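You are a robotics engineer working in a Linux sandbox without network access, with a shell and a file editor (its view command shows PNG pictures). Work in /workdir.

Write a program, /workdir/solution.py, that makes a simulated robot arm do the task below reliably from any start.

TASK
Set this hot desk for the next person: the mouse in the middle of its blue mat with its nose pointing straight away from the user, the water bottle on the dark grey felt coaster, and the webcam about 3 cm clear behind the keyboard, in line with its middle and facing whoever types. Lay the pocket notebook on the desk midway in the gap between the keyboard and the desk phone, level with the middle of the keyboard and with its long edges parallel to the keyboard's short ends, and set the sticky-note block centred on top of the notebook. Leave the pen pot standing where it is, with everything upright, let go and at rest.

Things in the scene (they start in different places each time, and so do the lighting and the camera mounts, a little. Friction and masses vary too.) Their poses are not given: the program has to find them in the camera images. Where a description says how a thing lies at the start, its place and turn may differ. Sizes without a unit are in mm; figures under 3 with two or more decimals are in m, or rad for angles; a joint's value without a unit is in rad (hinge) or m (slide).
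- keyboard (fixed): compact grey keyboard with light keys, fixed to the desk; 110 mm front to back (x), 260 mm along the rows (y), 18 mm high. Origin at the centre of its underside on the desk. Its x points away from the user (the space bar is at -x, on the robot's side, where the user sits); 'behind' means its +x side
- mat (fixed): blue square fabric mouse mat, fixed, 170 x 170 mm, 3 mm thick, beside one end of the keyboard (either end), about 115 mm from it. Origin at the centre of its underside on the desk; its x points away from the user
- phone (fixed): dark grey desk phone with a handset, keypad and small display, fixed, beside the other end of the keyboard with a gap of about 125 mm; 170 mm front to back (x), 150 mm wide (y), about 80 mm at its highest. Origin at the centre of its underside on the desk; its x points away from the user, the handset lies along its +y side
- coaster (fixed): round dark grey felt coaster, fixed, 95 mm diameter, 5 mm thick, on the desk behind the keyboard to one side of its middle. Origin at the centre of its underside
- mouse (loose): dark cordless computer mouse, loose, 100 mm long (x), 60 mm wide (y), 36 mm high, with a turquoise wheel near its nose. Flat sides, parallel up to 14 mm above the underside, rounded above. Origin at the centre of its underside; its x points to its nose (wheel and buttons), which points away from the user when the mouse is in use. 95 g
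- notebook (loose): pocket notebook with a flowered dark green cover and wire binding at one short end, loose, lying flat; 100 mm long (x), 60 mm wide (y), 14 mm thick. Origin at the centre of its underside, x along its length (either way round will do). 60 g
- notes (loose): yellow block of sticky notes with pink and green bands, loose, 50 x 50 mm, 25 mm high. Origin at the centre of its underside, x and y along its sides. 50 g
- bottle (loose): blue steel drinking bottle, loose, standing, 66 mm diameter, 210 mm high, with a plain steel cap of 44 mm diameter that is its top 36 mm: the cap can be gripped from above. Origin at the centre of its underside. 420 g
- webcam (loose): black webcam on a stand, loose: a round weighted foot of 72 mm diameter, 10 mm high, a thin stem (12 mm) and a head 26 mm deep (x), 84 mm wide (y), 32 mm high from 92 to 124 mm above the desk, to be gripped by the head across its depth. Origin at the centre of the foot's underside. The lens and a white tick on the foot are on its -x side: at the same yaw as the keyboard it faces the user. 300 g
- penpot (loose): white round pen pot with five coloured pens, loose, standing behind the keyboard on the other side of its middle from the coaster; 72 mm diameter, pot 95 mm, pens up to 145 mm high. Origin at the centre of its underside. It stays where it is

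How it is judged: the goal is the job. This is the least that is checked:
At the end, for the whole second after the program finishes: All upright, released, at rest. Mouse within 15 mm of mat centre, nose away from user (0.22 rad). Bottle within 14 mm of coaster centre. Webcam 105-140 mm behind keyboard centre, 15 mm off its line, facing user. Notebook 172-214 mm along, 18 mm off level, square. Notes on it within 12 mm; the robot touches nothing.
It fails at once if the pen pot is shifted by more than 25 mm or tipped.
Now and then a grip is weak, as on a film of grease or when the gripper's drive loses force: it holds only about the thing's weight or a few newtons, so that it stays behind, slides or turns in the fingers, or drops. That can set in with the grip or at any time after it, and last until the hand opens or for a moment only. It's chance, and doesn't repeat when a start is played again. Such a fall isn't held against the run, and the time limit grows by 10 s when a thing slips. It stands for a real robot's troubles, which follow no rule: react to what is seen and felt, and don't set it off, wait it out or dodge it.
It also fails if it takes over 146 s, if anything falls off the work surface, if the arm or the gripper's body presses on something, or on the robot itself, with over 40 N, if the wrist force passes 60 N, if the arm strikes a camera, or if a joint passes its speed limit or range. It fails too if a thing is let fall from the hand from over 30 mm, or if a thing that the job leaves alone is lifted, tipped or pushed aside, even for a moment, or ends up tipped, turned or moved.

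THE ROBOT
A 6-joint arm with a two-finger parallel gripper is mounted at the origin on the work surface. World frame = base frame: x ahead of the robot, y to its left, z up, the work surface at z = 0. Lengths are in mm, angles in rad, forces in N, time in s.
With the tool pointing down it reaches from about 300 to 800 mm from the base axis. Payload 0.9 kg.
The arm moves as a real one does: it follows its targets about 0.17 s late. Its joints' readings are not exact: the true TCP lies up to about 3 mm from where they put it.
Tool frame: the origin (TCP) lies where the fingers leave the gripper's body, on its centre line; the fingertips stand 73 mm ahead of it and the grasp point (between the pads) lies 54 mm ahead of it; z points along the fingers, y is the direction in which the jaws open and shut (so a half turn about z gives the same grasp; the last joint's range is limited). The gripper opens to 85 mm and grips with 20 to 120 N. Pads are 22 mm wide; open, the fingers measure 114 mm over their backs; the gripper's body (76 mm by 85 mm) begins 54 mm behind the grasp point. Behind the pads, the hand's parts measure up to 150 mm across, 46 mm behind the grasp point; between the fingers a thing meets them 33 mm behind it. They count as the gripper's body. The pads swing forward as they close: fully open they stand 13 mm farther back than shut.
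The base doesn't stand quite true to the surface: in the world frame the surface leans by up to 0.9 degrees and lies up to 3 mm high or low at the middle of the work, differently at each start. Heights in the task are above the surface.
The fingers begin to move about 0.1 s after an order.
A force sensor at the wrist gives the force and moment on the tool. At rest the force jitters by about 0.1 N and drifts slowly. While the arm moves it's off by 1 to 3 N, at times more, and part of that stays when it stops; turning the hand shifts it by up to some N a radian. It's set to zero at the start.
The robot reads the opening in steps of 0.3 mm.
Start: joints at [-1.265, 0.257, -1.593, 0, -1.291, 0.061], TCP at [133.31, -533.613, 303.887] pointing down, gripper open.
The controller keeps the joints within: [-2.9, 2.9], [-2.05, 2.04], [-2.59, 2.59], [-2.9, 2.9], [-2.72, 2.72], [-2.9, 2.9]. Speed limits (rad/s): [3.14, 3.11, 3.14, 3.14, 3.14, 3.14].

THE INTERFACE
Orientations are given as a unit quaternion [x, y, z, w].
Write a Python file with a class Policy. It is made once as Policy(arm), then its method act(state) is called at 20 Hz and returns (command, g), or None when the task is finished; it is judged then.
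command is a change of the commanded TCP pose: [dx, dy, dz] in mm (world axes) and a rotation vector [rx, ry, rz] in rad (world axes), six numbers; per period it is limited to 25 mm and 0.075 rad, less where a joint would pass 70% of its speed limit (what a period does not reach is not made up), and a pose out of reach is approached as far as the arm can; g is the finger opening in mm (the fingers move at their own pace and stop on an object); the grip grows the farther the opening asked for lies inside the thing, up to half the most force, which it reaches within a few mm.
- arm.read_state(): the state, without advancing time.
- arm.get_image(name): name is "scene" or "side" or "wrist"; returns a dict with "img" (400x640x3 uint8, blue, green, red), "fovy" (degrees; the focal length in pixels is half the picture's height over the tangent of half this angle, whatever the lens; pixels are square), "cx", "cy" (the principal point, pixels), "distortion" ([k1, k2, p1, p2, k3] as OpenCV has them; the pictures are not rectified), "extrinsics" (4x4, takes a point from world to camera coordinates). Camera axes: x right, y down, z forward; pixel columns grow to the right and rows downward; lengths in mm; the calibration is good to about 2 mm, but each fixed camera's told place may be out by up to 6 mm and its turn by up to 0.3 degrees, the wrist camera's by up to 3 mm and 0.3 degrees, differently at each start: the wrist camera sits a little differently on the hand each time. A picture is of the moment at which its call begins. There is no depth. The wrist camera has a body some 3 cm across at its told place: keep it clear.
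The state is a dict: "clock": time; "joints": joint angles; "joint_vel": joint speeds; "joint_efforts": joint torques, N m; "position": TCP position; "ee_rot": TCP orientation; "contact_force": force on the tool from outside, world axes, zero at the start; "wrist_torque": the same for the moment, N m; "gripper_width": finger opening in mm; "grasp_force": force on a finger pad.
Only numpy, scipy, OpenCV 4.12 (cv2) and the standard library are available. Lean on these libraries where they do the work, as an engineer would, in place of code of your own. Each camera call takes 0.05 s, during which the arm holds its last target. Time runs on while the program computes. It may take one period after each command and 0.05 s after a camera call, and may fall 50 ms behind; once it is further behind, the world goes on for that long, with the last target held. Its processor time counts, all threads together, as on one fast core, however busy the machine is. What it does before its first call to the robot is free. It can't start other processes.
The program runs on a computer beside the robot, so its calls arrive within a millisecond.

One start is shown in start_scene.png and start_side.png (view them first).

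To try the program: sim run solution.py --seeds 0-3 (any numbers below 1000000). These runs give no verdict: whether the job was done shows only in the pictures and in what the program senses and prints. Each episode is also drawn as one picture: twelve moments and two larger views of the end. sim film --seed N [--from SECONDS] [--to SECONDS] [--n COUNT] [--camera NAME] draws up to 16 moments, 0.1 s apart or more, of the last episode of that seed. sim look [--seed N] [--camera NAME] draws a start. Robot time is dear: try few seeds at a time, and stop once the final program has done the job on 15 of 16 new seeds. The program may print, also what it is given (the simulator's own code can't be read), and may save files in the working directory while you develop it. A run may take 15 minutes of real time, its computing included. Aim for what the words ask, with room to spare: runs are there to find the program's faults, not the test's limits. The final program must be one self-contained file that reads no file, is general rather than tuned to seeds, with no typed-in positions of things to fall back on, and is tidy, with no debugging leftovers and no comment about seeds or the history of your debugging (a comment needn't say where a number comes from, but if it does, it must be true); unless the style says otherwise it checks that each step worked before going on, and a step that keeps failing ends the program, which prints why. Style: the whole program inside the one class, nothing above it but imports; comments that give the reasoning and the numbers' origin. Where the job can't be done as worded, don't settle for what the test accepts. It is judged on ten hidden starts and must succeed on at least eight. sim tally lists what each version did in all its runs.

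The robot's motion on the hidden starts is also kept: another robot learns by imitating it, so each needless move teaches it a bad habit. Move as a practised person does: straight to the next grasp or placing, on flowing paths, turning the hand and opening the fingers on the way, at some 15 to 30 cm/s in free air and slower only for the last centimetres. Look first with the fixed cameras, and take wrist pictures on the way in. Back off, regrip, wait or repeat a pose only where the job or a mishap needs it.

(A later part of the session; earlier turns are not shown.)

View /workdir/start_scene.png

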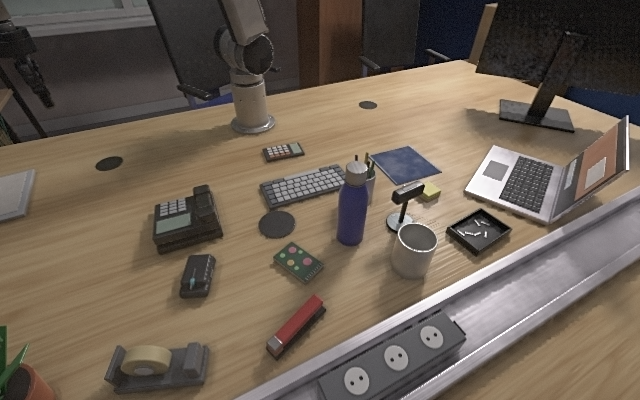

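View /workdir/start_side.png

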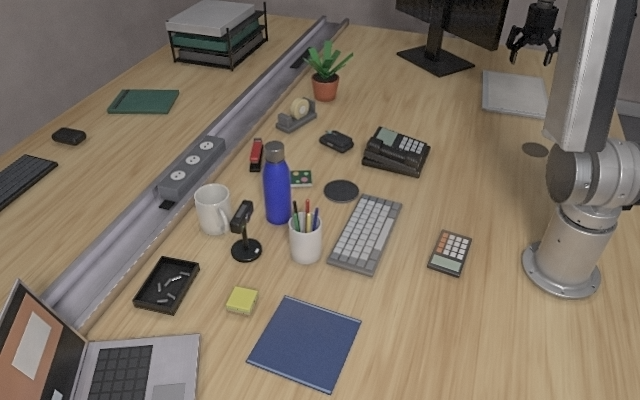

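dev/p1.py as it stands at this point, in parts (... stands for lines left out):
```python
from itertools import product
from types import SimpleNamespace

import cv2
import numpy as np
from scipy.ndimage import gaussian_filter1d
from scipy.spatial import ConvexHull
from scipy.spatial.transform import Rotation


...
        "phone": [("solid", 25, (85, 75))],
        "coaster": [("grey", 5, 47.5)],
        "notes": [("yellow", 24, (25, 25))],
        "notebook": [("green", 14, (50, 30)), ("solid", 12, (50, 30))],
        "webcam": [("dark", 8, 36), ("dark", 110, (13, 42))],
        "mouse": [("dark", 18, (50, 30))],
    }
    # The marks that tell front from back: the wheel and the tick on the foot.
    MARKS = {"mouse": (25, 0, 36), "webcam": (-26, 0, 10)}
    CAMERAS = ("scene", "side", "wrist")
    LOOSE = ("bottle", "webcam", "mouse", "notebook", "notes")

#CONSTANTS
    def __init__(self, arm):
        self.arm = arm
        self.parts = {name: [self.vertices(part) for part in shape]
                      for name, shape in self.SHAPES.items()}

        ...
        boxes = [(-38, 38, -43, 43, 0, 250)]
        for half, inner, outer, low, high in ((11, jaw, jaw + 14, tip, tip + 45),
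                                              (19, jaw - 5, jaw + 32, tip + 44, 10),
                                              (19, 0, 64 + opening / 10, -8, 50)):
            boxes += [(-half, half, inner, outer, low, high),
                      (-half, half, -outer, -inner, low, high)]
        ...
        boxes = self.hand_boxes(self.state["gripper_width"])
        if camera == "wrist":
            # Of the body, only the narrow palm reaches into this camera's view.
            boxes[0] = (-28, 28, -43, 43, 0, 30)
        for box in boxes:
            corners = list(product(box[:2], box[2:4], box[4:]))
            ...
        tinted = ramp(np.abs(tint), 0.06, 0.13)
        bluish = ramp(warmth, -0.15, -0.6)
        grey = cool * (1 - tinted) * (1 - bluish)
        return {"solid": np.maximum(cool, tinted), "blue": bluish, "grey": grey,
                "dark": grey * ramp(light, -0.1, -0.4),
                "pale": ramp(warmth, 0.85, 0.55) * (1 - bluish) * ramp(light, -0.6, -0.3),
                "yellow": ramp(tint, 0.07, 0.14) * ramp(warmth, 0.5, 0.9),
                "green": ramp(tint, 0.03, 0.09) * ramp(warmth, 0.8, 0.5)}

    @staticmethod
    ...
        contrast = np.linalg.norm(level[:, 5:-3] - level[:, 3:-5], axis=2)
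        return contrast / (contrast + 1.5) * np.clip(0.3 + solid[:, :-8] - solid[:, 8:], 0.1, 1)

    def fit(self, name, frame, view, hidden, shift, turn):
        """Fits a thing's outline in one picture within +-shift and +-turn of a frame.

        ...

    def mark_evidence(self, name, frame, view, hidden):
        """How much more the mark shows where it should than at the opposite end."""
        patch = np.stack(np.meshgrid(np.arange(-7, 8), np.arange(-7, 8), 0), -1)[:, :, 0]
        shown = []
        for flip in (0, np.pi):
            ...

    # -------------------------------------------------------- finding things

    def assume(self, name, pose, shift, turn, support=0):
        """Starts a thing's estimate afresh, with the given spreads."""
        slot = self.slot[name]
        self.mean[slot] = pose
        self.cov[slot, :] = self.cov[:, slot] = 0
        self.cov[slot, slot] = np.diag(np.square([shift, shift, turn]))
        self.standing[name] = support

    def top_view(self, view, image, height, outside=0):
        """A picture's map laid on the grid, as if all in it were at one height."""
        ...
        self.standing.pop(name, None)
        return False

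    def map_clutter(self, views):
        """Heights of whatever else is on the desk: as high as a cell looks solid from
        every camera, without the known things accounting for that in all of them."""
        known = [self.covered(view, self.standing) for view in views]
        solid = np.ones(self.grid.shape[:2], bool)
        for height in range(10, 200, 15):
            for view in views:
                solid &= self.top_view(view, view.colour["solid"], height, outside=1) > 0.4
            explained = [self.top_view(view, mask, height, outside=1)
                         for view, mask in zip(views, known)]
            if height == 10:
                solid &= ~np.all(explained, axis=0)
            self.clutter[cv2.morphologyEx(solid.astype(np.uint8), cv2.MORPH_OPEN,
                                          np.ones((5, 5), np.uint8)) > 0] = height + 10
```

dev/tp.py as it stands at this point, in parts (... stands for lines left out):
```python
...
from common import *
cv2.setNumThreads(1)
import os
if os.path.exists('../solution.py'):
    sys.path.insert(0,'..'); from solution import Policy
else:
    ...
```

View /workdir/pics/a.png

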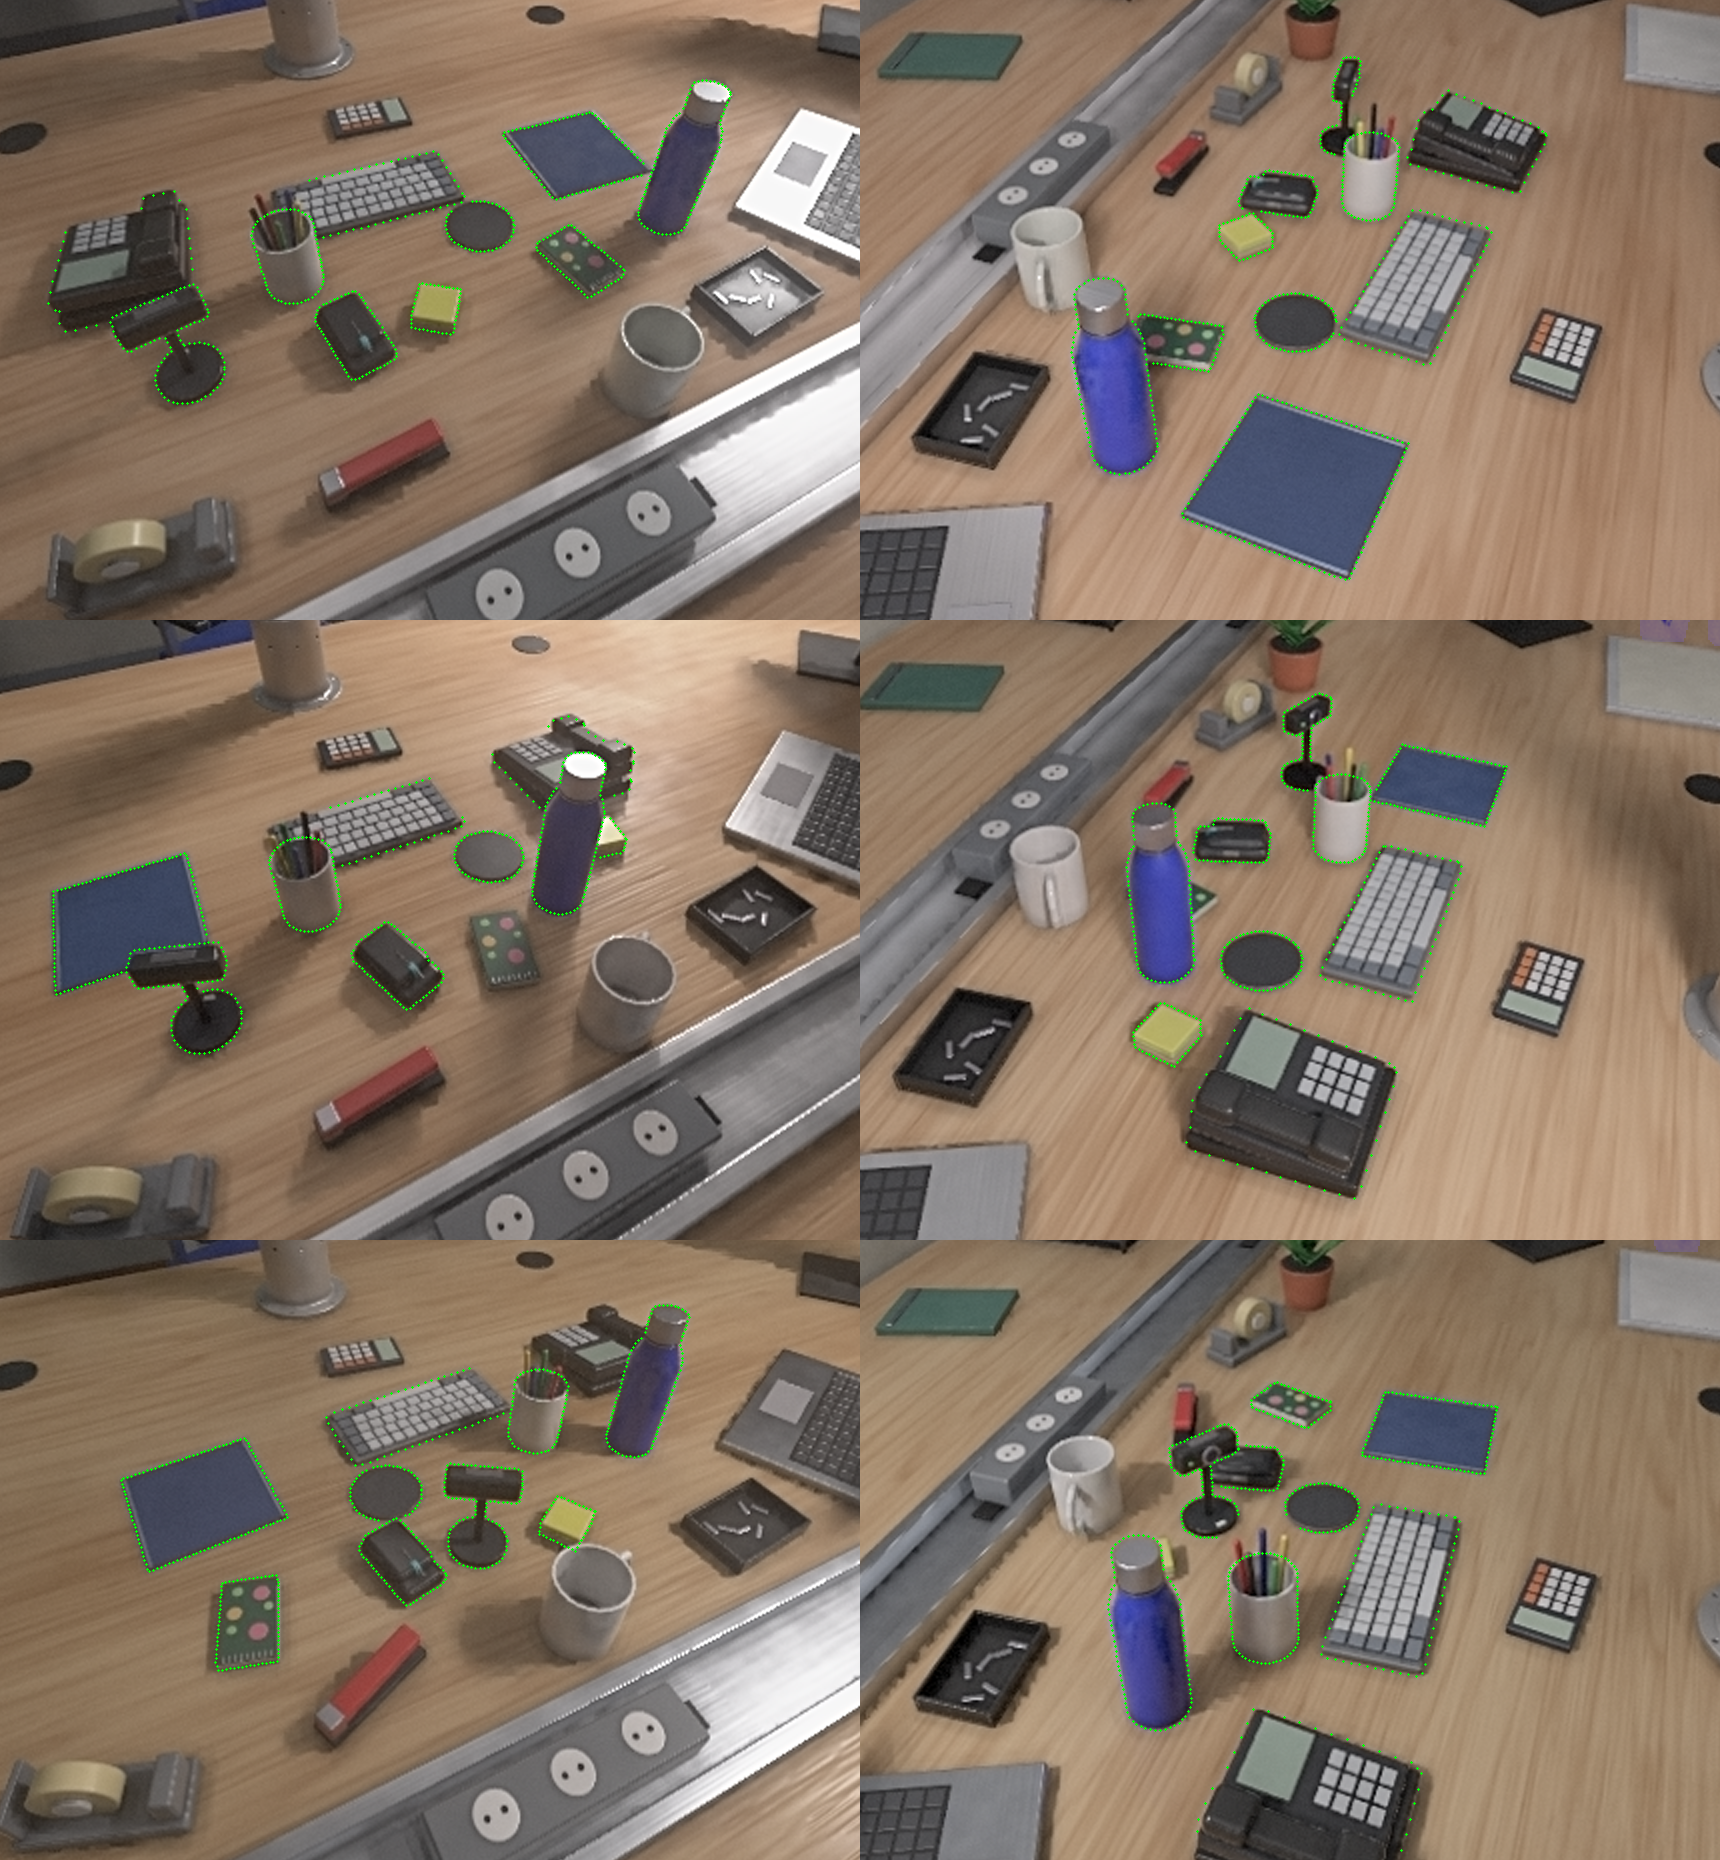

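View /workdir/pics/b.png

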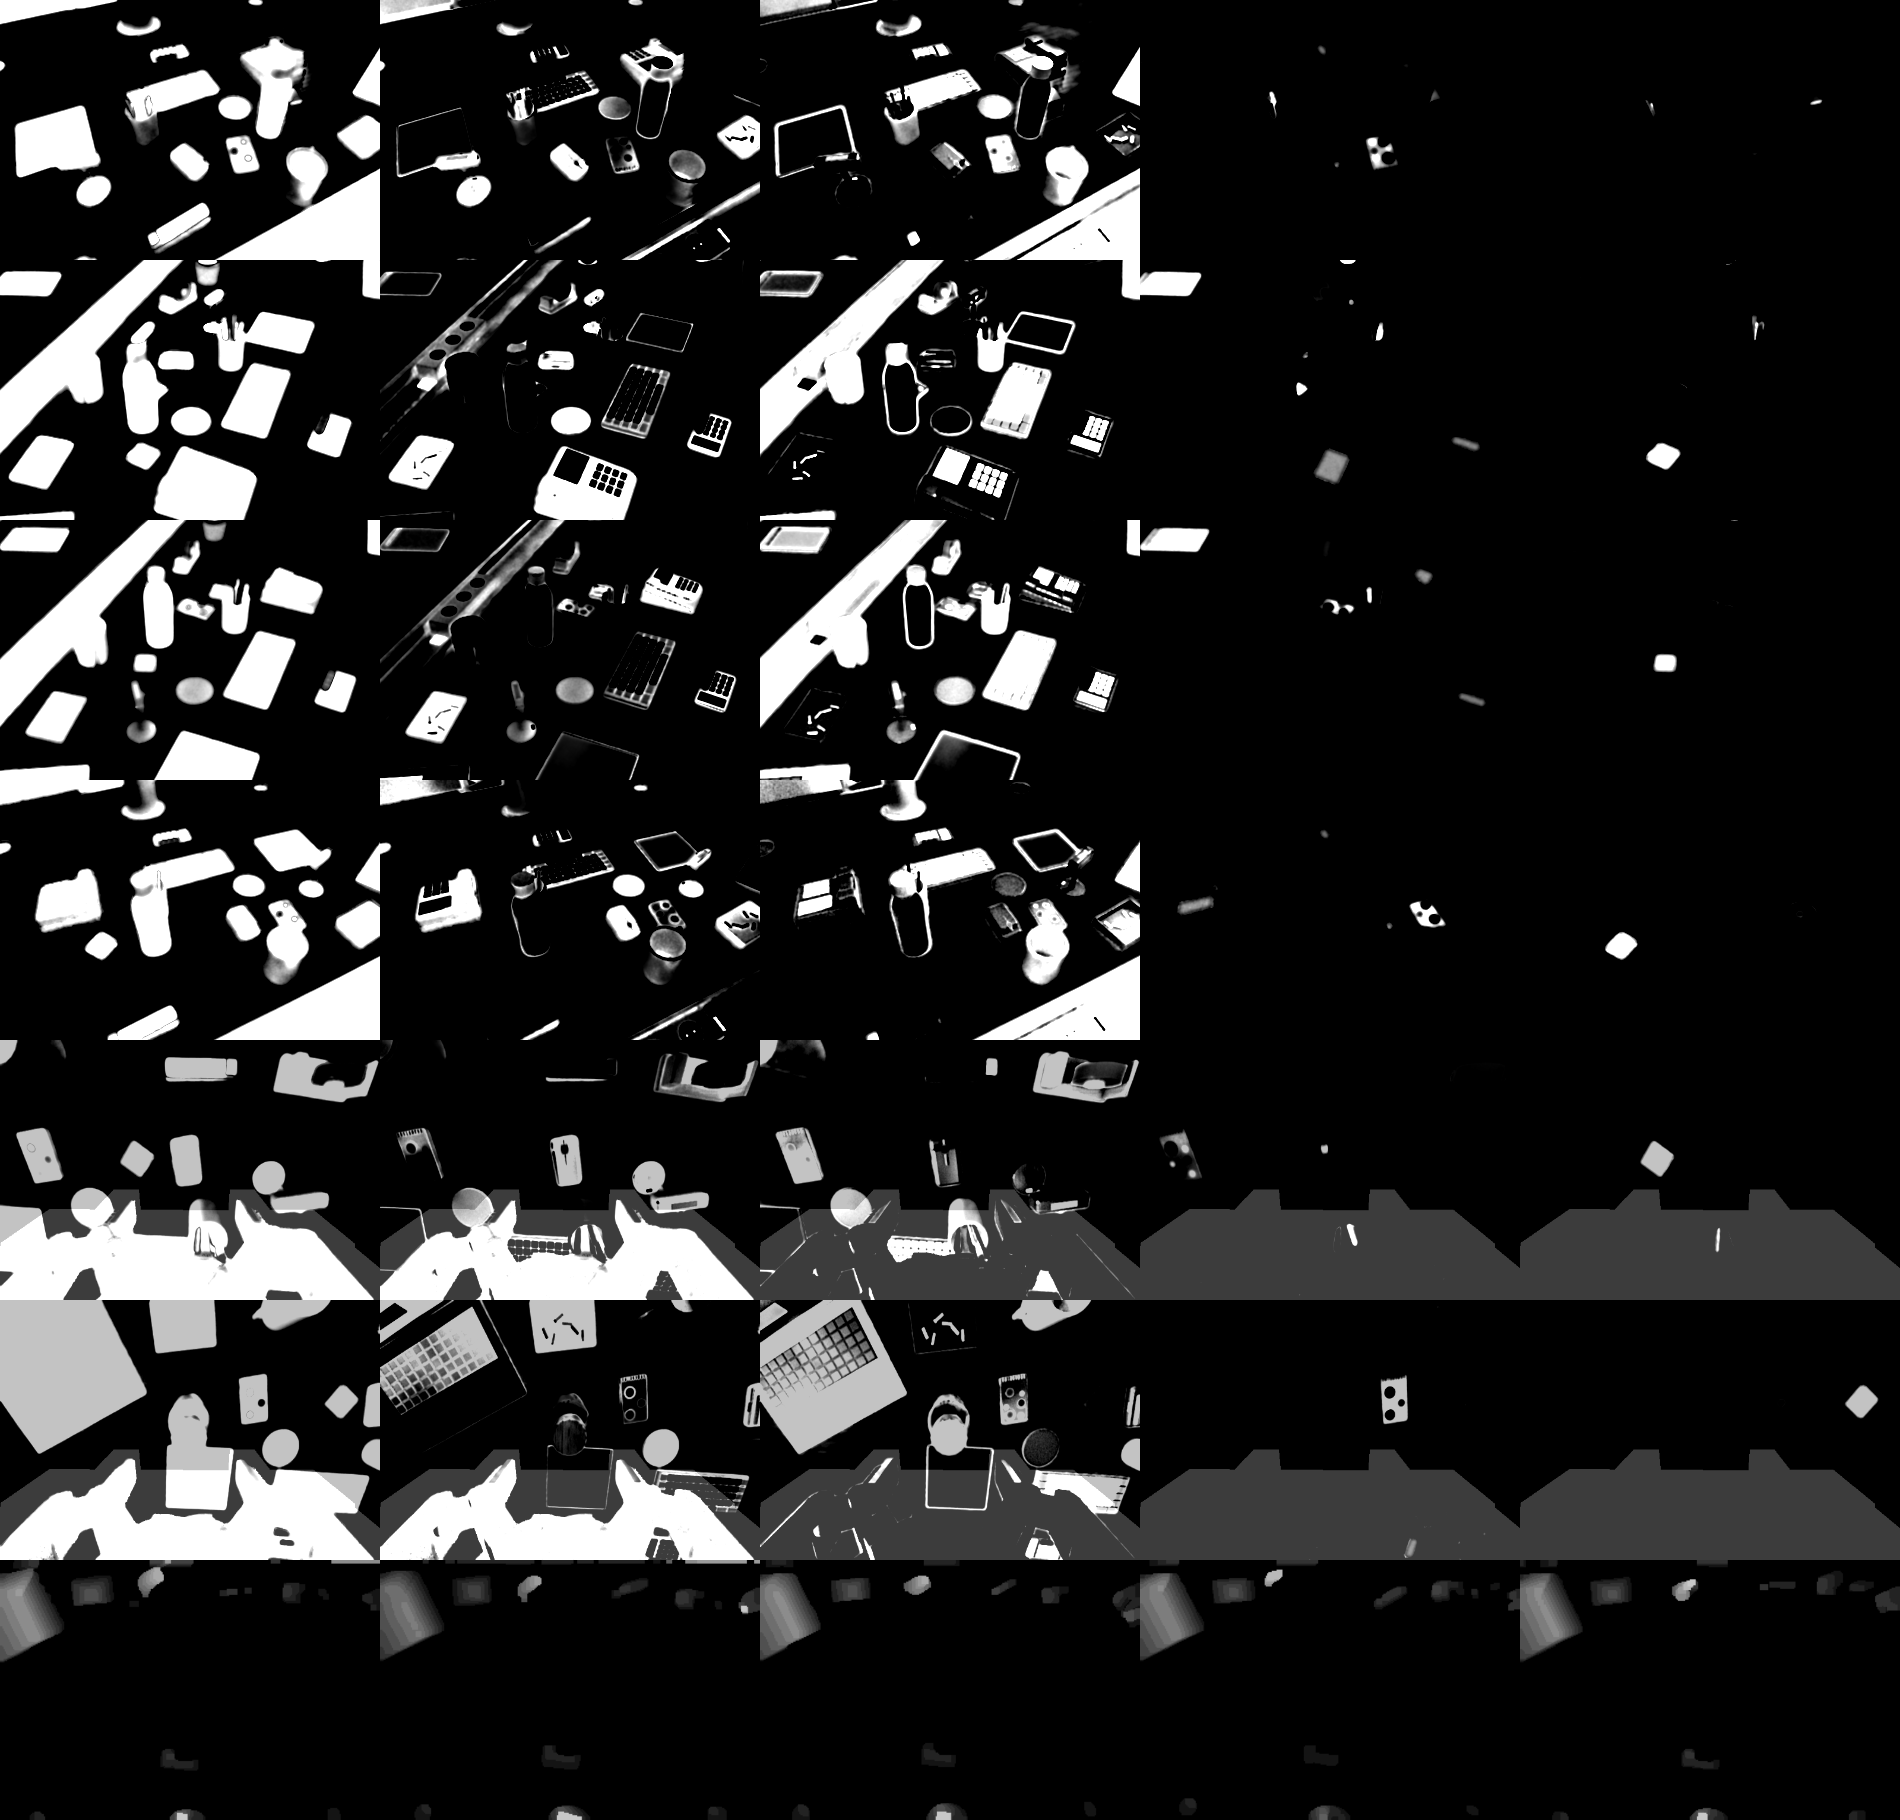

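```bash
cd /workdir/dev; cat > mk.py <<'E'
s=open('p1.py').read()
def rep(a,b):
    global s
    assert s.count(a)==1,a
    s=s.replace(a,b)
rep('from itertools import product','from functools import cache\nfrom itertools import product')
rep('from scipy.spatial import ConvexHull\n','')
rep('#CONSTANTS\n','''    # (width, fingertips above the underside, opening on the way in, hand's yaw on the thing).
    # The pads cover the bottle's cap and the webcam's head; on the low things
    # they stop short of the desk by a little more than its height is in doubt.
    GRIPS = {"bottle": (44, 177, 70, 0), "webcam": (26, 90, 56, np.pi / 2),
             "mouse": (60, 3.5, 80, 0), "notebook": (60, 3.5, 80, 0), "notes": (50, 5, 72, 0)}

    # ------------------------------------------------------------ the motion

    PERIOD = 0.05
    SPEED = 270        # in free air
    TURN_RATE = 1.3    # the interface allows 1.5 rad/s
    CREEP = 12         # meeting the desk at this speed gives some 15 N
    CELL = 4           # of the search grid and the height map
    RELEASE = 8        # opening no wider than this keeps the linkage off the phone
    TRIES = 4          # per thing

''')
rep('#INIT\n','''
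        cells = np.mgrid[40:904:self.CELL, -640:640:self.CELL]  # all that the hand can reach
        self.grid = np.dstack(cells).astype(float)
        self.clutter = np.zeros(self.grid.shape[:2], np.uint8)

        self.state = None
        self.target = None  # the hand pose last commanded
        self.opening = 85   # the finger opening last commanded
        self.held = None
        self.job = self.run()

    def act(self, state):
        self.state = state
        try:
            return next(self.job, None)
        except self.Failure as failure:
            print(f"Stopped at {state['clock']:.1f} s: {failure}")
            return None

    def note(self, message):
        print(f"{self.state['clock']:.1f} s: {message}")
''')
rep('[("green", 14, (50, 30)), ("solid", 12, (50, 30))]','[("green", 14, (50, 30))]')
rep('''        return {"solid": np.maximum(cool, tinted), "blue"''','''        solid = np.maximum(cool, tinted)
        cover = ramp(tint, 0.03, 0.09) * ramp(warmth, 0.8, 0.5)
        return {"solid": solid, "blue"''')
rep('''                "green": ramp(tint, 0.03, 0.09) * ramp(warmth, 0.8, 0.5)}''','''                # The notebook's green is spread over the flowers printed on it.
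                "green": np.minimum(solid, cv2.dilate(cover, np.ones((7, 7), np.uint8)))}''')
rep('(-28, 28, -43, 43, 0, 30)','(-14, 14, -43, 43, 0, 30)')
rep('(19, 0, 64 + opening / 10, -8, 50)','(19, jaw / 2, 64 + opening / 10, -8, 50)')
rep('(-26, 0, 10)','(-24, 0, 10)')
a=s.index('        patch = np.stack');b=s.index('    # ----',a)
s=s[:a]+'''        patch = np.array(list(product(range(-4, 5), range(-4, 5), [0]))) + self.MARKS[name]
        pixels = np.array([self.project(view, self.to_world(patch, frame + (0, 0, 0, flip)))
                           for flip in (0, np.pi)])
        if self.sample(hidden, pixels, outside=1).any():
            return 0
        blue, green, red = cv2.split(self.sample(view.log, pixels))
        # Blue alone sets white apart from both the black foot and the wood.
        shown = np.percentile((blue + green) / 2 - red if name == "mouse" else blue, 80, axis=1)
        return shown[0] - shown[1]

'''+s[b:]
rep('''shift, turn, support=0):''','''shift, turn):''')
rep('''        self.standing[name] = support
''','''        self.standing[name] = self.support(name, pose)

    def support(self, name, pose):
        """Height above the desk of the flat thing, if any, under a loose thing's middle."""
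        tops = [0]
        for other in ("mat", "coaster", "keyboard", "notebook"):
            if name in self.LOOSE and other != name and other in self.standing:
                below = self.pose(other)
                offset = self.turned(pose[:2] - below[:2], -below[2])
                rim = cv2.convexHull(self.parts[other][0][:, :2].astype(np.float32))
                if cv2.pointPolygonTest(rim, tuple(offset), False) > 0:
                    tops.append(self.standing[other] + self.height(other))
        return max(tops)
''')
a=s.index('    def map_clutter')
s=s[:a]+'''    def map_clutter(self, views):
        """Maps whatever else is on the desk: places that look solid from every
        camera without a known thing accounting for it."""
        unknown = [np.maximum(view.colour["solid"], view.colour["pale"])
                   * (1 - self.covered(view, self.standing)) for view in views]
        for height in range(10, 150, 15):
            solid = np.min([self.top_view(view, image, height)
                            for view, image in zip(views, unknown)], axis=0)
            solid = cv2.morphologyEx(solid, cv2.MORPH_OPEN, np.ones((5, 5), np.uint8))
            self.clutter[solid > 0.6] = height + 5

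'''+open('p2.py').read()
open('../solution.py','w').write(s)
E
cat > p2.py <<'E'
    def glance(self, names):
        """Measures the named things in one wrist picture."""
        view = self.picture("wrist")
        for name in dict.fromkeys(names):
            if name in self.standing:
                self.measure(name, view)

    # -------------------------------------------------------------- the goal

    def goal(self, name):
        """The pose that the task asks for."""
        keyboard = self.pose("keyboard")
        if name == "bottle":
            return self.pose("coaster")
        if name == "mouse":
            x, y, yaw = self.pose("mat")
            return np.array([x, y, keyboard[2] + self.wrap(yaw - keyboard[2], np.pi / 2)])
        if name == "notes" and self.in_place("notebook"):
            return self.pose("notebook")
        if name == "webcam":
            offset = (55 + 30 + 36, 0, 0)  # half the keyboard, 3 cm clear, the foot's radius
        else:
            phone = self.from_keyboard(self.pose("phone"))[1]
            # Midway between the keyboard's end (130) and the phone's near side (75).
            offset = (0, (phone + np.sign(phone) * (130 - 75)) / 2, 0)
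        return keyboard + self.turned(offset, keyboard[2])

    def miss(self, name):
        """How far a thing is from its goal: distance and angle."""
        error = self.pose(name) - self.goal(name)
        symmetry = self.SYMMETRY[name]
        return np.linalg.norm(error[:2]), abs(self.wrap(error[2], symmetry)) if symmetry else 0

    def in_place(self, name):
        """Inside the tightest tolerance (12 mm) with room for the error of seeing."""
        distance, angle = self.miss(name)
        return distance < 8 and angle < 0.1

    # -------------------------------------------------------------- planning

    def height_map(self, without=None, placed=()):
        """Heights above the desk, with the `placed` things imagined at their goals."""
        heights = self.clutter.copy()
        for name in self.standing:
            if name == without:
                continue
            pose = self.goal(name) if name in placed else self.pose(name)
            for part in self.bulk(name):
                cells = self.cells(self.turned(part[:, :2], pose[2]) + pose[:2])
                layer = cv2.fillConvexPoly(np.zeros_like(heights),
                                           cv2.convexHull(np.column_stack(cells[::-1])),
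                                           self.standing[name] + part[:, 2].max())
                heights = np.maximum(heights, layer)
        return heights

    def cells(self, xy):
        index = ((xy - self.grid[0, 0]) / self.CELL + 0.5).astype(np.int32)
        return tuple(np.clip(index[..., axis], 0, self.grid.shape[axis] - 1) for axis in (0, 1))

    def underside(self, opening, load=None):
        """Points under the hand, its camera and its load, about the TCP."""
        # The camera's 3 cm body lies 68 mm out from the TCP and 69 mm above it.
        boxes = self.hand_boxes(opening) + [(50, 86, -22, 22, 50, 86)]
        points = [(x, y, low) for x0, x1, y0, y1, low, _ in boxes
                  for x in np.linspace(x0, x1, int((x1 - x0) / 25) + 2)
                  for y in np.linspace(y0, y1, int((y1 - y0) / 25) + 2)]
        for part in self.parts[load] if load else ():
            rim = cv2.convexHull(part[:, :2].astype(np.float32))
            rim = cv2.approxPolyDP(rim, 3, True)[:, 0]
            rim = np.vstack([rim, (rim + np.roll(rim, 1, axis=0)) / 2, (0, 0)])
            points += [(x, y, part[:, 2].min() - self.grip_height(load))
                       for x, y in self.turned(rim, self.GRIPS[load][3])]
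        return np.array(points)

    def floor(self, heights, margin, underside, xy, yaw):
        """The lowest TCP heights above the desk that keep a sideways margin to everything."""
        size = 2 * round(margin / self.CELL) + 1
        heights = cv2.dilate(heights, cv2.getStructuringElement(cv2.MORPH_ELLIPSE, (size, size)))
        around = (underside[:, 0] + 1j * underside[:, 1]) * np.exp(1j * np.asarray(yaw))[..., None]
        places = xy[..., None, :] + np.stack([around.real, around.imag], -1)
        return np.max(heights[self.cells(places)] - underside[:, 2], axis=-1)

    def route(self, start, end, heights, underside, clear, drop, bends=7):
        """The cheapest way of a fan of curves: up, over or round, and down.

        It passes `clear` above things and comes down at least `drop` at the end.
        Returns the corner points and the cost, which is length plus height gained.
        """
        u = np.linspace(0, 1, 4 * bends + 5)[:, None]
        chord = end[:2] - start[:2]
        length = np.linalg.norm(chord)
        sideways = self.turned(chord, np.pi / 2) / max(length, 220)
        pulls = np.array(list(product(np.linspace(-180, 180, bends), repeat=2)))
        bulge = pulls @ np.hstack([3 * u * (1 - u) ** 2, 3 * u * u * (1 - u)]).T  # cubic Bezier
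        xy = start[:2] + u * chord + bulge[..., None] * sideways
        yaw = start[3] + (end[3] - start[3]) * (u * u * (3 - 2 * u) + u)[:, 0] / 2
        z = self.floor(heights, 16, underside, xy, yaw) + clear
        z += np.linspace(self.desk(start), self.desk(end), len(u))
        z[:, 0] = np.maximum(z[:, 0], start[2])
        z[:, -1] = np.maximum(z[:, -1], end[2] + drop)
        radius = np.linalg.norm(xy, axis=2)
        cost = (np.linalg.norm(np.diff(xy, axis=1), axis=2).sum(axis=1)
                + 2 * z.max(axis=1) - start[2] - end[2] + 0.1 * np.abs(pulls).sum(axis=1)
                + 0.5 * (z.mean(axis=1) - end[2])
                + 20 * np.abs(radius - np.clip(radius, 320, 770)).max(axis=1))
        best = cost.argmin()
        # A string pulled taut over the needed heights, so the hand never dips between things.
        profile = np.column_stack([np.arange(len(u)), z[best]])
        hull = cv2.convexHull(np.float32([*profile, (0, -1), (len(u) - 1, -1)]))[:, 0]
        taut = np.interp(profile[:, 0], *np.unique(hull[hull[:, 1] > 0], axis=0).T)
        return np.vstack([start, np.column_stack([xy[best], taut, yaw]), end]), cost[best]

    def timed(self, corners, rounding):
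        """Rounds a route's corners and returns one pose per period, with the distance left."""
        def resample(path):
            lengths = np.linalg.norm(np.diff(path, axis=0) * (1, 1, 1, 60), axis=1)
            along = np.append(0, np.cumsum(lengths + 1e-6))
            at = np.linspace(0, along[-1], int(along[-1]) + 3)
            return np.column_stack([np.interp(at, along, axis) for axis in path.T]), at

        # Mirroring the path through its ends keeps them in place under the blur.
        pad = int(4 * rounding)
        path = np.pad(resample(corners)[0], ((pad, pad), (0, 0)), "reflect", reflect_type="odd")
        path, along = resample(gaussian_filter1d(path, rounding, axis=0)[pad:-pad])
        left = along[-1] - along
        turning = np.abs(np.gradient(path[:, 3], along)) + 1e-9
        speed = np.minimum.reduce([np.full(len(path), self.SPEED), self.TURN_RATE / turning,
                                   np.sqrt(20 ** 2 + 2 * 700 * along),
                                   np.sqrt(self.CREEP ** 2 + 2 * 450 * left),
                                   self.CREEP + 6 * left])
        times = np.append(0, np.cumsum(2 * np.diff(along) / (speed[1:] + speed[:-1])))
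        ticks = np.linspace(0, times[-1], int(times[-1] / self.PERIOD) + 2)[1:]
        return (np.column_stack([np.interp(ticks, times, axis) for axis in path.T]),
                np.interp(ticks, times, left))

    def grip_height(self, name):
        """The TCP above a gripped thing's underside."""
        width, tips, _, _ = self.GRIPS[name]
        return tips + self.finger_reach(width)

    @staticmethod
    def yaws_in_range(xy, yaw, step):
        """Of yaw + n * step, those that keep the last joint inside its 2.9 rad."""
        bearing = np.arctan2(xy[1], xy[0])
        first = bearing - 2.7 + (yaw - bearing + 2.7) % step
        return np.arange(first, bearing + 2.7, step)

    def pick_yaws(self, name):
        pose = self.pose(name)
        step = min(self.SYMMETRY[name], np.pi) or np.pi / 6
        return self.yaws_in_range(pose, pose[2] + self.GRIPS[name][3], step)

    def place_yaws(self, name, twist):
        """Hand yaws that set a thing down right if it is turned by `twist` in the hand."""
        goal = self.goal(name)
        return self.yaws_in_range(goal, goal[2] - twist, self.SYMMETRY[name] or np.pi / 6)

    def plan(self, pending):
        """The cheapest order and grips, as a list of (name, pick yaw, place yaw).

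        Costs are in mm of travel. A hand that comes close to a neighbour costs
        far more than a detour, so things that are in the way get moved first.
        """
        def crowding(heights, opening, pose, yaws, level):
            underside = self.underside(opening)
            return sum(cost * (self.floor(heights, margin, underside, pose[:2], yaws) > level)
                       for margin, cost in ((4, 4000), (8, 800), (16, 250)))

        @cache
        def moves(name, placed):
            heights = self.height_map(name, placed)
            width, _, opening, _ = self.GRIPS[name]
            pose, goal = self.pose(name), self.goal(name)
            low = self.standing[name] + self.grip_height(name)
            high = (14 if name == "notes" else self.support(name, goal)) + self.grip_height(name)
            pairs = np.array([(pick, place) for pick in self.pick_yaws(name)
                              for place in self.place_yaws(name, pose[2] - pick)])
            costs = (crowding(heights, opening, pose, pairs[:, 0], low)
                     + crowding(heights, width + self.RELEASE, goal, pairs[:, 1], high)
                     + 100 * np.abs(pairs[:, 1] - pairs[:, 0]))
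            pick, place = pairs[costs.argmin()]
            costs += self.route(np.r_[pose[:2], low, pick], np.r_[goal[:2], high, place], heights,
                                self.underside(width, name), clear=22, drop=25, bends=5)[1]
            return pose, goal, [(costs[i], *pairs[i]) for i in costs.argsort()[:14]]

        @cache
        def finish(placed, x, y, yaw):
            options = []
            for name in pending:
                if name in placed or name == "notes" and "notebook" in set(pending) - placed:
                    continue
                pose, goal, grips = moves(name, placed)
                way = np.hypot(pose[0] - x, pose[1] - y)
                for cost, pick, place in grips:
                    rest, steps = finish(placed | {name}, goal[0], goal[1], round(place, 3))
                    options.append((way + 100 * abs(pick - yaw) + cost + rest,
                                    [(name, pick, place)] + steps))
            return min(options, default=(0, []))

        return finish(frozenset(), *self.target[[0, 1, 3]])[1]

    # ---------------------------------------------------------------- moving

    def command(self, pose=None):
        """The command that moves the target to a pose, within one period's limits."""
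        change = np.zeros(4) if pose is None else pose - self.target
        change /= max(1, np.linalg.norm(change[:3]) / 24, abs(change[3]) / 0.074)
        self.target = self.target + change
        return np.array([*change[:3], 0, 0, change[3]]), self.opening

    def hold(self, periods):
        for _ in range(periods):
            yield self.command()

    def force(self):
        return np.array(self.state["contact_force"])

    def follow(self, corners, rounding, aim=None, events=(), trouble=lambda: False):
        """Runs along a route; tells whether its end was reached.

        `events` are (distance left, action) pairs. `aim` gives the latest
        estimate of the end, towards which the path is bent as pictures come in.
        The hand stops on `trouble` or when it runs into something.
        """
        poses, lefts = self.timed(corners, rounding)
        events = sorted(((left if left > 0 else lefts[0] + left, action) for left, action in events),
                        key=lambda event: -event[0])
        free, shift = self.force(), np.zeros(4)
        for index, (pose, left) in enumerate(zip(poses, lefts)):
            if trouble():
                return False
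            # Well above the 3 N that motion adds and the bottle's 4 N of weight.
            if index > 6 and np.linalg.norm(self.force() - free) > 10:
                self.note("the hand ran into something")
                yield from self.relieve()
                return False
            free += (self.force() - free) * (1 if index <= 6 else 0.1)
            if events and left <= events[0][0]:
                events.pop(0)[1]()
            if aim:
                progress = min(1, 1.4 * (1 - left / (lefts[0] + 1e-6)))
                shift += 0.3 * ((aim() - corners[-1]) * progress - shift)
            yield self.command(pose + shift)
        return True

    def relieve(self):
        """Takes the target back to where the arm is, so that it stops pressing."""
        here = self.hand_now()
        while np.linalg.norm(here - self.target) > 0.01:
            yield self.command(here)

    def rise(self, height, events=()):
        """Lifts the hand straight up to a TCP height."""
        if height > self.target[2] + 1:
            end = np.r_[self.target[:2], height, self.target[3]]
            yield from self.follow(np.array([self.target, end]), 5, events=events)

    # ---------------------------------------------------------- pick and place

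    def held_frame(self, hand):
        return np.append(self.to_world(self.held.offset[:3], hand), hand[3] + self.held.offset[3])

    def approach(self, name, yaw, behind):
        """Brings the open fingers round a thing, looking back at the one left `behind`."""
        _, _, opening, twist = self.GRIPS[name]

        def aim():
            frame = self.frame(name)
            step = min(self.SYMMETRY[name], np.pi)
            return np.r_[frame[:2], frame[2] + self.grip_height(name),
                         yaw + (self.wrap(frame[3] + twist - yaw, step) if step else 0)]

        def open_fingers():
            self.opening = opening

        corners, _ = self.route(self.target, aim(), self.height_map(),
                                self.underside(max(opening, self.opening)), clear=32, drop=75)
        events = [(-75, open_fingers), (190, lambda: self.glance([name, "keyboard", "coaster"])),
                  (75, lambda: self.glance([name]))]
        if behind:
            events.append((-90, lambda: self.glance([behind, *self.LANDMARKS[behind]])))
        return (yield from self.follow(
            corners, 24, aim, events, lambda: name == "notes" and not self.in_place("notebook")))

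    def grip(self, name):
        """Closes the fingers; tells whether they hold something of the right width firmly."""
        width = self.GRIPS[name][0]
        self.opening = width - 14  # far enough inside for the full grip, and to show a loss
        free = self.force()[2]
        for _ in range(20):
            # The pads swing forward as they close: give way if they meet the desk.
            yield self.command(self.target + (0, 0, 0.6 * (self.force()[2] - free > 5), 0))
            if self.state["grasp_force"] > 35:
                break
        if self.state["grasp_force"] < 15 or abs(self.state["gripper_width"] - width) > 7:
            self.note(f"poor grip on the {name}: {self.state['gripper_width']:.0f} mm, "
                      f"{self.state['grasp_force']:.0f} N")
            return False
        hand, frame = self.hand_now(), self.frame(name)
        offset = np.append(self.turned(frame[:3] - hand[:3], -hand[3]), frame[3] - hand[3])
        # The jaws centre and square what they hold.
        offset[1] = 0
        if self.SYMMETRY[name]:
            offset[3] -= self.wrap(offset[3], np.pi / 2)
        self.held = SimpleNamespace(name=name, offset=offset, free=free)
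        del self.standing[name]
        return True

    def lost(self):
        return self.state["gripper_width"] < self.GRIPS[self.held.name][0] - 8

    def carry(self, name, yaw):
        """Takes the held thing to just above its goal; tells whether it got there."""
        yaws = self.place_yaws(name, self.held.offset[3])
        yaw = yaws[np.abs(yaws - yaw).argmin()]

        def aim():
            goal, offset = self.goal(name), self.held.offset
            step = self.SYMMETRY[name]
            turn = yaw + (self.wrap(goal[2] - offset[3] - yaw, step) if step else 0)
            level = self.desk(goal) + self.support(name, goal) + 1.5
            return np.append(np.append(goal[:2], level) - self.turned(offset[:3], turn), turn)

        corners, _ = self.route(self.target, aim(), self.height_map(),
                                self.underside(self.GRIPS[name][0], name), clear=22, drop=28)
        events = [(85, lambda: self.glance(self.LANDMARKS[name]))]
        return (yield from self.follow(corners, 16, aim, events, self.lost))

    def set_down(self):
        """Creeps down until the desk takes the weight; tells whether it did."""
        for _ in range(30):
            if self.force()[2] - self.held.free > 2:
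                yield from self.relieve()
                return True
            if self.lost():
                break
            yield self.command(self.target - (0, 0, self.CREEP * self.PERIOD, 0))
        return False

    def release(self, name):
        self.opening = max(self.state["gripper_width"], self.GRIPS[name][0]) + self.RELEASE
        for _ in range(15):
            yield self.command()
            if self.state["gripper_width"] > self.opening - 4:
                break
        if self.held:
            self.assume(name, self.held_frame(self.hand_now())[[0, 1, 3]], 4, 0.05)
            self.held = None

    def transfer(self, name, pick_yaw, place_yaw, behind):
        """Moves one thing to its goal; tells whether every step worked."""
        if not (yield from self.approach(name, pick_yaw, behind)):
            return False
        done = ((yield from self.grip(name)) and (yield from self.carry(name, place_yaw))
                and (yield from self.set_down()))
        if self.held and self.lost():
            self.note(f"the {name} slipped out of the fingers")
        yield from self.release(name)
        return done

    # --------------------------------------------------------------- the job

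    def inspect(self):
        """Sees afresh where the loose things are; returns those that it cannot find."""
        views = [self.picture(camera) for camera in self.CAMERAS]
        for name in self.LOOSE:
            if name in self.standing:
                self.assume(name, self.pose(name), 4, 0.06)
                if not sum(self.measure(name, view) for view in views):
                    del self.standing[name]
        return [name for name in self.SHAPES
                if name not in self.standing and not self.find(name, views)]

    def run(self):
        self.target = self.hand_now()
        views = [self.picture(camera) for camera in ("scene", "side")]
        for name in self.SHAPES:
            if not self.find(name, views):
                raise self.Failure(f"cannot find the {name}")
        self.map_clutter(views)

        steps, behind = [], None
        tries = dict.fromkeys(self.LOOSE, 0)
        while pending := [name for name in self.LOOSE if not self.in_place(name)]:
            if {step[0] for step in steps} != set(pending):
                steps = self.plan(pending)
            name, pick_yaw, place_yaw = steps.pop(0)
            tries[name] += 1
            if tries[name] > self.TRIES:
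                raise self.Failure(f"the {name} is not in place after {self.TRIES} tries")
            done = yield from self.transfer(name, pick_yaw, place_yaw, behind)
            behind = name
            if not done or not steps:
                yield from self.rise(self.target[2] + 100)
                if missing := self.inspect():
                    raise self.Failure(f"cannot find the {missing[0]}")
        self.note("the desk is set")
E
python3 mk.py; python3 - <<'E'
s=open('../solution.py').read()
s=s.replace('''"notebook", "notes")

''','''"notebook", "notes")
    # What each goal is measured from.
    LANDMARKS = {"bottle": ["coaster"], "webcam": ["keyboard"], "mouse": ["mat"],
                 "notebook": ["keyboard", "phone"], "notes": ["notebook"]}

''',1)
open('../solution.py','w').write(s)
E
cat > wrap.py <<'E'

import pickle, time
Base=Policy
class Policy(Base):
    def __init__(s,arm):
        super().__init__(arm); s.log=[]; s.pics=[]; s.ev=[]; real=arm
        class A:
            def get_image(_,n):
                c=real.get_image(n); s.pics.append(dict(c,name=n,state=s.state,mean=s.mean.copy(),cov=s.cov.copy(),standing=dict(s.standing),held=s.held and dict(vars(s.held),offset=s.held.offset.copy()),ok={})); return c
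            def read_state(_): return real.read_state()
        s.arm=A()
    def e(s,m): s.ev.append('%.2f %s'%(s.state['clock'],m))
    def note(s,m): s.e('NOTE '+m); super().note(m)
    def measure(s,n,v,*a,**k):
        b=s.frame(n); r=super().measure(n,v,*a,**k)
        [c for c in s.pics if c['name']==v.camera][-1]['ok'][n]=r
        if s.state['clock']>0: s.e('  meas %s %s %s %s'%(n,v.camera,r,(s.frame(n)-b).round(2)))
        return r
    def plan(s,p):
        r=super().plan(p); s.e('plan '+str([(n,round(float(a),2),round(float(b),2)) for n,a,b in r])); return r
    def grip(s,n):
        s.e('grip '+n); r=yield from super().grip(n); s.e('gripped %s %s w %.1f f %.0f %s'%(n,r,s.state['gripper_width'],s.state['grasp_force'],s.held and s.held.offset.round(1))); return r
    def release(s,n):
        if s.held:
            f=s.held_frame(s.hand_now()); s.e('release %s dz %.1f F %s'%(n,f[2]-s.desk(f)-s.support(n,f),s.force().round(1)))
        return (yield from super().release(n))
    def act(s,st):
        try: r=super().act(st)
        except Exception:
            import traceback; print(traceback.format_exc()); r=None
        s.log.append(dict(st,cmd=s.target.copy(),g=s.opening,held=s.held and s.held.name))
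        if r is None or len(s.log)%150==0:
            fn='/workdir/data/r_%d.pkl'%s.pics[0]['img'].astype(np.int64).sum()
            if len(s.log)<=150: print('FILE',fn)
            pickle.dump((s.log,s.pics if r is None else s.pics[:2],s.ev),open(fn,'wb'))
        if r is None:
            try: print('miss',{n:tuple(round(float(x),2) for x in s.miss(n)) for n in s.LOOSE})
            except Exception: pass
        return r
E
cat > run.sh <<'E'
cd /workdir; cat solution.py dev/wrap.py $2 > dev/logged.py; sim run dev/logged.py --seeds $1 > dev/out.txt; grep -v FILE dev/out.txt | sed 's/(forces smoothed.*limit)//' | grep -v printed:
awk '/^seed/{s=$2; sub(":","",s)} /FILE/{print "mv",$2,"/workdir/data/r"s".pkl"}' dev/out.txt | sh
E
cat > ev.py <<'E'
import sys,pickle
log,pics,ev=pickle.load(open(f'/workdir/data/r{sys.argv[1]}.pkl','rb'))
if len(sys.argv)==2: print('\n'.join(ev))
else:
    a,b=map(float,sys.argv[2:4])
    for l in log:
        if a<=l['clock']<=b: print('%.2f'%l['clock'],l['cmd'][:3].round(0),l['position'].round(1),'F',l['contact_force'].round(1),'w %.1f f %.1f'%(l['gripper_width'],l['grasp_force']))
E
export OMP_NUM_THREADS=1; python3 tp.py 0 23 | awk '{print $1,$2,$3,$(NF-4),$(NF-2),$NF}'; sh run.sh 0; python3 ev.py 0
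```

```text
0 0.7s boe 654,166,0.16[89] 607,-323,-3.01[89] 643,-141,0.13[99]
1 0.7s boe 714,13,-0.28[9-] 686,-117,0.27[89] 658,262,0.55[99]
2 0.6s boe 700,169,-0.34[79] 637,279,0.70[87] 674,-180,-0.22[99]
3 0.6s boe 655,-144,-0.36[98] 673,242,0.60[98] 708,98,0.48[99]
4 0.6s boe 694,171,-0.11[88] 639,292,0.33[88] 669,58,-0.01[99]
5 0.6s boe 608,305,0.29[99] 700,45,-0.04[99] 674,202,0.22[99]
6 0.7s boe 705,31,-0.29[7-] 641,-307,-0.34[89] 674,-95,0.31[99]
7 0.7s boe 595,-253,0.10[9-] 614,307,-0.40[89] 669,-40,-0.57[99]
8 0.7s boe 661,-283,0.09[99] 679,-141,0.83[9-] 655,146,-0.58[99]
9 0.6s boe 622,309,0.35[99] 605,-265,-2.97[7-] 652,195,0.46[99]
10 0.7s boe 663,-151,-0.13[88] 618,302,0.59[88] 606,-244,0.02[9-]
11 0.7s boe 626,312,0.30[99] 586,-313,-0.86[89] 696,116,-0.18[99]
12 0.6s boe 634,318,-0.07[89] 696,154,-0.09[89] 715,-75,-0.53[99]
13 0.6s boe 623,-314,0.38[9-] 622,277,0.29[88] 683,-129,0.29[99]
14 0.6s boe 668,-258,-0.28[99] 676,17,-0.55[98] 669,-79,0.21[99]
15 0.6s boe 640,320,-0.19[99] 638,-263,3.10[99] 692,173,0.31[99]
16 0.6s boe 634,-322,0.15[9-] 642,-195,-0.21[99] 668,161,-0.43[99]
17 0.7s boe 631,-313,-0.12[99] 682,-13,0.30[88] 643,292,0.50[99]
18 0.7s boe 705,-41,0.09[88] 712,97,-0.69[89] 671,-158,0.51[99]
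19 0.6s boe 706,98,-0.11[79] 658,-289,-0.72[88] 655,-190,0.34[98]
20 0.7s boe 681,0,0.32[98] 687,176,0.10[79] 625,301,0.24[99]
21 0.7s boe 646,276,-0.05[89] 676,145,-0.83[79] 705,-43,-0.29[99]
22 0.7s boe 598,282,0.25[89] 649,-158,0.29[89] 670,140,0.20[99]
23 0.7s boe 686,149,0.11[89] 592,-253,0.33[89] 625,257,0.53[99]
seed 0: ran (36.11 s, 0.96 s of it while the program computed)
  peaks : {'wrist_N': 23.53, 'joint_speed': 0.44}
    Stopped at 34.5 s: cannot find the mouse
    miss {'bottle': (2.82, 0.0), 'webcam': (0.6, 0.03), 'mouse': (891.91, 0.03), 'notebook': (2.6, 0.01), 'notes': (3.6, 0.0)}
seed 0 drawn, picture: /workdir/pics/film_26_0.png
1 run
0.00 plan [('notebook', 0.16, -0.08), ('notes', -0.63, -1.65), ('webcam', -1.44, 1.49), ('mouse', 0.13, -0.06), ('bottle', -0.2, -0.28)]
3.88   meas notebook wrist True [ 3.34 -1.07  0.12 -0.01]
3.88   meas keyboard wrist False [0. 0. 0. 0.]
3.88   meas coaster wrist True [ 0.55 -0.84 -0.13 -0.  ]
4.38   meas notebook wrist True [ 0.   -1.53  0.56  0.  ]
5.13 grip notebook
5.43 gripped notebook True w 58.2 f 64 [ -1.1   0.  -73.9   0. ]
7.33   meas keyboard wrist True [ 0.35 -0.5  -0.13 -0.  ]
7.33   meas phone wrist False [0. 0. 0. 0.]
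8.48 release notebook dz 1.1 F [-4.5  3.  23. ]
9.18   meas notebook wrist True [-1.59 -0.49 -0.38 -0.  ]
9.18   meas keyboard wrist False [0. 0. 0. 0.]
9.18   meas phone wrist True [-1.23 -0.76 -0.8   0.  ]
9.98   meas notes wrist False [0. 0. 0. 0.]
9.98   meas keyboard wrist False [0. 0. 0. 0.]
9.98   meas coaster wrist True [ 0.81  0.37  0.31 -0.  ]
10.48   meas notes wrist True [0.49 0.44 0.03 0.  ]
11.23 grip notes
11.53 gripped notes True w 48.8 f 65 [ -1.2   0.  -77.    0. ]
12.93   meas notebook wrist True [ 1.52  0.49  0.21 -0.  ]
14.08 release notes dz 0.2 F [-0.2  0.3  2.9]
14.73   meas notes wrist True [ 0.48  1.29 -0.12  0.01]
14.73   meas notebook wrist True [ 0.96  0.77  0.76 -0.  ]
15.03   meas webcam wrist True [ 0.62 -0.49  0.04  3.14]
15.03   meas keyboard wrist False [0. 0. 0. 0.]
15.03   meas coaster wrist False [0. 0. 0. 0.]
15.53   meas webcam wrist True [-1.24  0.15 -0.01 -0.01]
16.28 grip webcam
16.63 gripped webcam True w 25.3 f 61 [  -0.3    0.  -163.1    7.9]
17.78   meas keyboard wrist False [0. 0. 0. 0.]
19.03 release webcam dz -0.1 F [-3.1 -1.2 12.4]
19.83   meas webcam wrist True [ 6.08 -5.99 -0.09  0.16]
19.83   meas keyboard wrist True [ 0.66 -0.01 -0.19  0.01]
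20.03   meas mouse wrist True [ 0.04  0.06 -0.1   0.01]
20.03   meas keyboard wrist False [0. 0. 0. 0.]
20.03   meas coaster wrist False [0. 0. 0. 0.]
20.83   meas mouse wrist True [ 0.07 -0.08 -0.2  -0.  ]
21.58 grip mouse
21.88 gripped mouse True w 58.8 f 68 [ -0.6   0.  -73.1  -0. ]
23.63   meas mat wrist False [0. 0. 0. 0.]
25.13 release mouse dz -3.7 F [-2.4 -1.5 12.8]
25.28 plan [('bottle', -0.2, -0.28), ('webcam', -1.49, -1.64)]
25.78   meas mouse wrist False [0. 0. 0. 0.]
25.78   meas mat wrist True [ 0.4   0.14  0.51 -0.  ]
26.18   meas bottle wrist False [0. 0. 0. 0.]
26.18   meas keyboard wrist False [0. 0. 0. 0.]
26.18   meas coaster wrist True [ 0.03  0.23 -0.21 -0.  ]
26.68   meas bottle wrist True [ 0.87 -2.59 -0.12 -0.  ]
27.43 grip bottle
27.73 gripped bottle True w 42.6 f 63 [  -0.3    0.  -249.6   -0. ]
28.63   meas coaster wrist True [ 0.2  -0.22  0.01 -0.  ]
29.83 release bottle dz 0.2 F [-2.8 -0.7  6.3]
30.53   meas bottle wrist True [-0.19 -0.34 -0.01 -0.  ]
30.53   meas coaster wrist True [ 0.04 -0.03 -0.   -0.  ]
30.73   meas webcam wrist True [ 0.25 -0.3   0.03  0.03]
30.73   meas keyboard wrist True [ 0.41  0.21 -0.01 -0.  ]
30.73   meas coaster wrist True [ 0.05  0.02 -0.   -0.  ]
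31.33   meas webcam wrist True [-0.27 -0.19 -0.02  0.02]
32.08 grip webcam
32.43 gripped webcam True w 25.3 f 60 [  -0.3    0.  -163.1    7.9]
32.43   meas keyboard wrist True [-0.2  -0.16  0.   -0.  ]
33.43 release webcam dz 2.1 F [-2.2 -2.  12.9]
34.53   meas bottle scene True [ 2.48 -0.56 -0.   -0.  ]
34.53   meas bottle side True [-3.74  3.3  -0.02 -0.  ]
34.53   meas bottle wrist False [0. 0. 0. 0.]
34.53   meas webcam scene True [ 1.26 -0.44 -0.03  0.  ]
34.53   meas webcam side True [-0.38 -0.01 -0.02 -0.  ]
34.53   meas webcam wrist True [-0.67  0.67  0.    0.03]
34.53   meas mouse scene False [0. 0. 0. 0.]
34.53   meas mouse side False [0. 0. 0. 0.]
34.53   meas mouse wrist False [0. 0. 0. 0.]
34.53   meas notebook scene False [0. 0. 0. 0.]
34.53   meas notebook side False [0. 0. 0. 0.]
34.53   meas notebook wrist True [ 0.3   0.76 -0.08  0.  ]
34.53   meas notes scene True [-2.05 -1.44  0.04 -0.01]
34.53   meas notes side True [ 1.83 -1.22  0.11 -0.01]
34.53   meas notes wrist False [0. 0. 0. 0.]
34.53   meas mouse scene False [0. 0. 0. 0.]
34.53   meas mouse side False [0. 0. 0. 0.]
34.53   meas mouse wrist False [0. 0. 0. 0.]
34.53   meas mouse scene False [0. 0. 0. 0.]
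34.53   meas mouse side False [0. 0. 0. 0.]
34.53   meas mouse wrist False [0. 0. 0. 0.]
34.53   meas mouse scene False [0. 0. 0. 0.]
34.53   meas mouse side False [0. 0. 0. 0.]
34.53   meas mouse wrist False [0. 0. 0. 0.]
```

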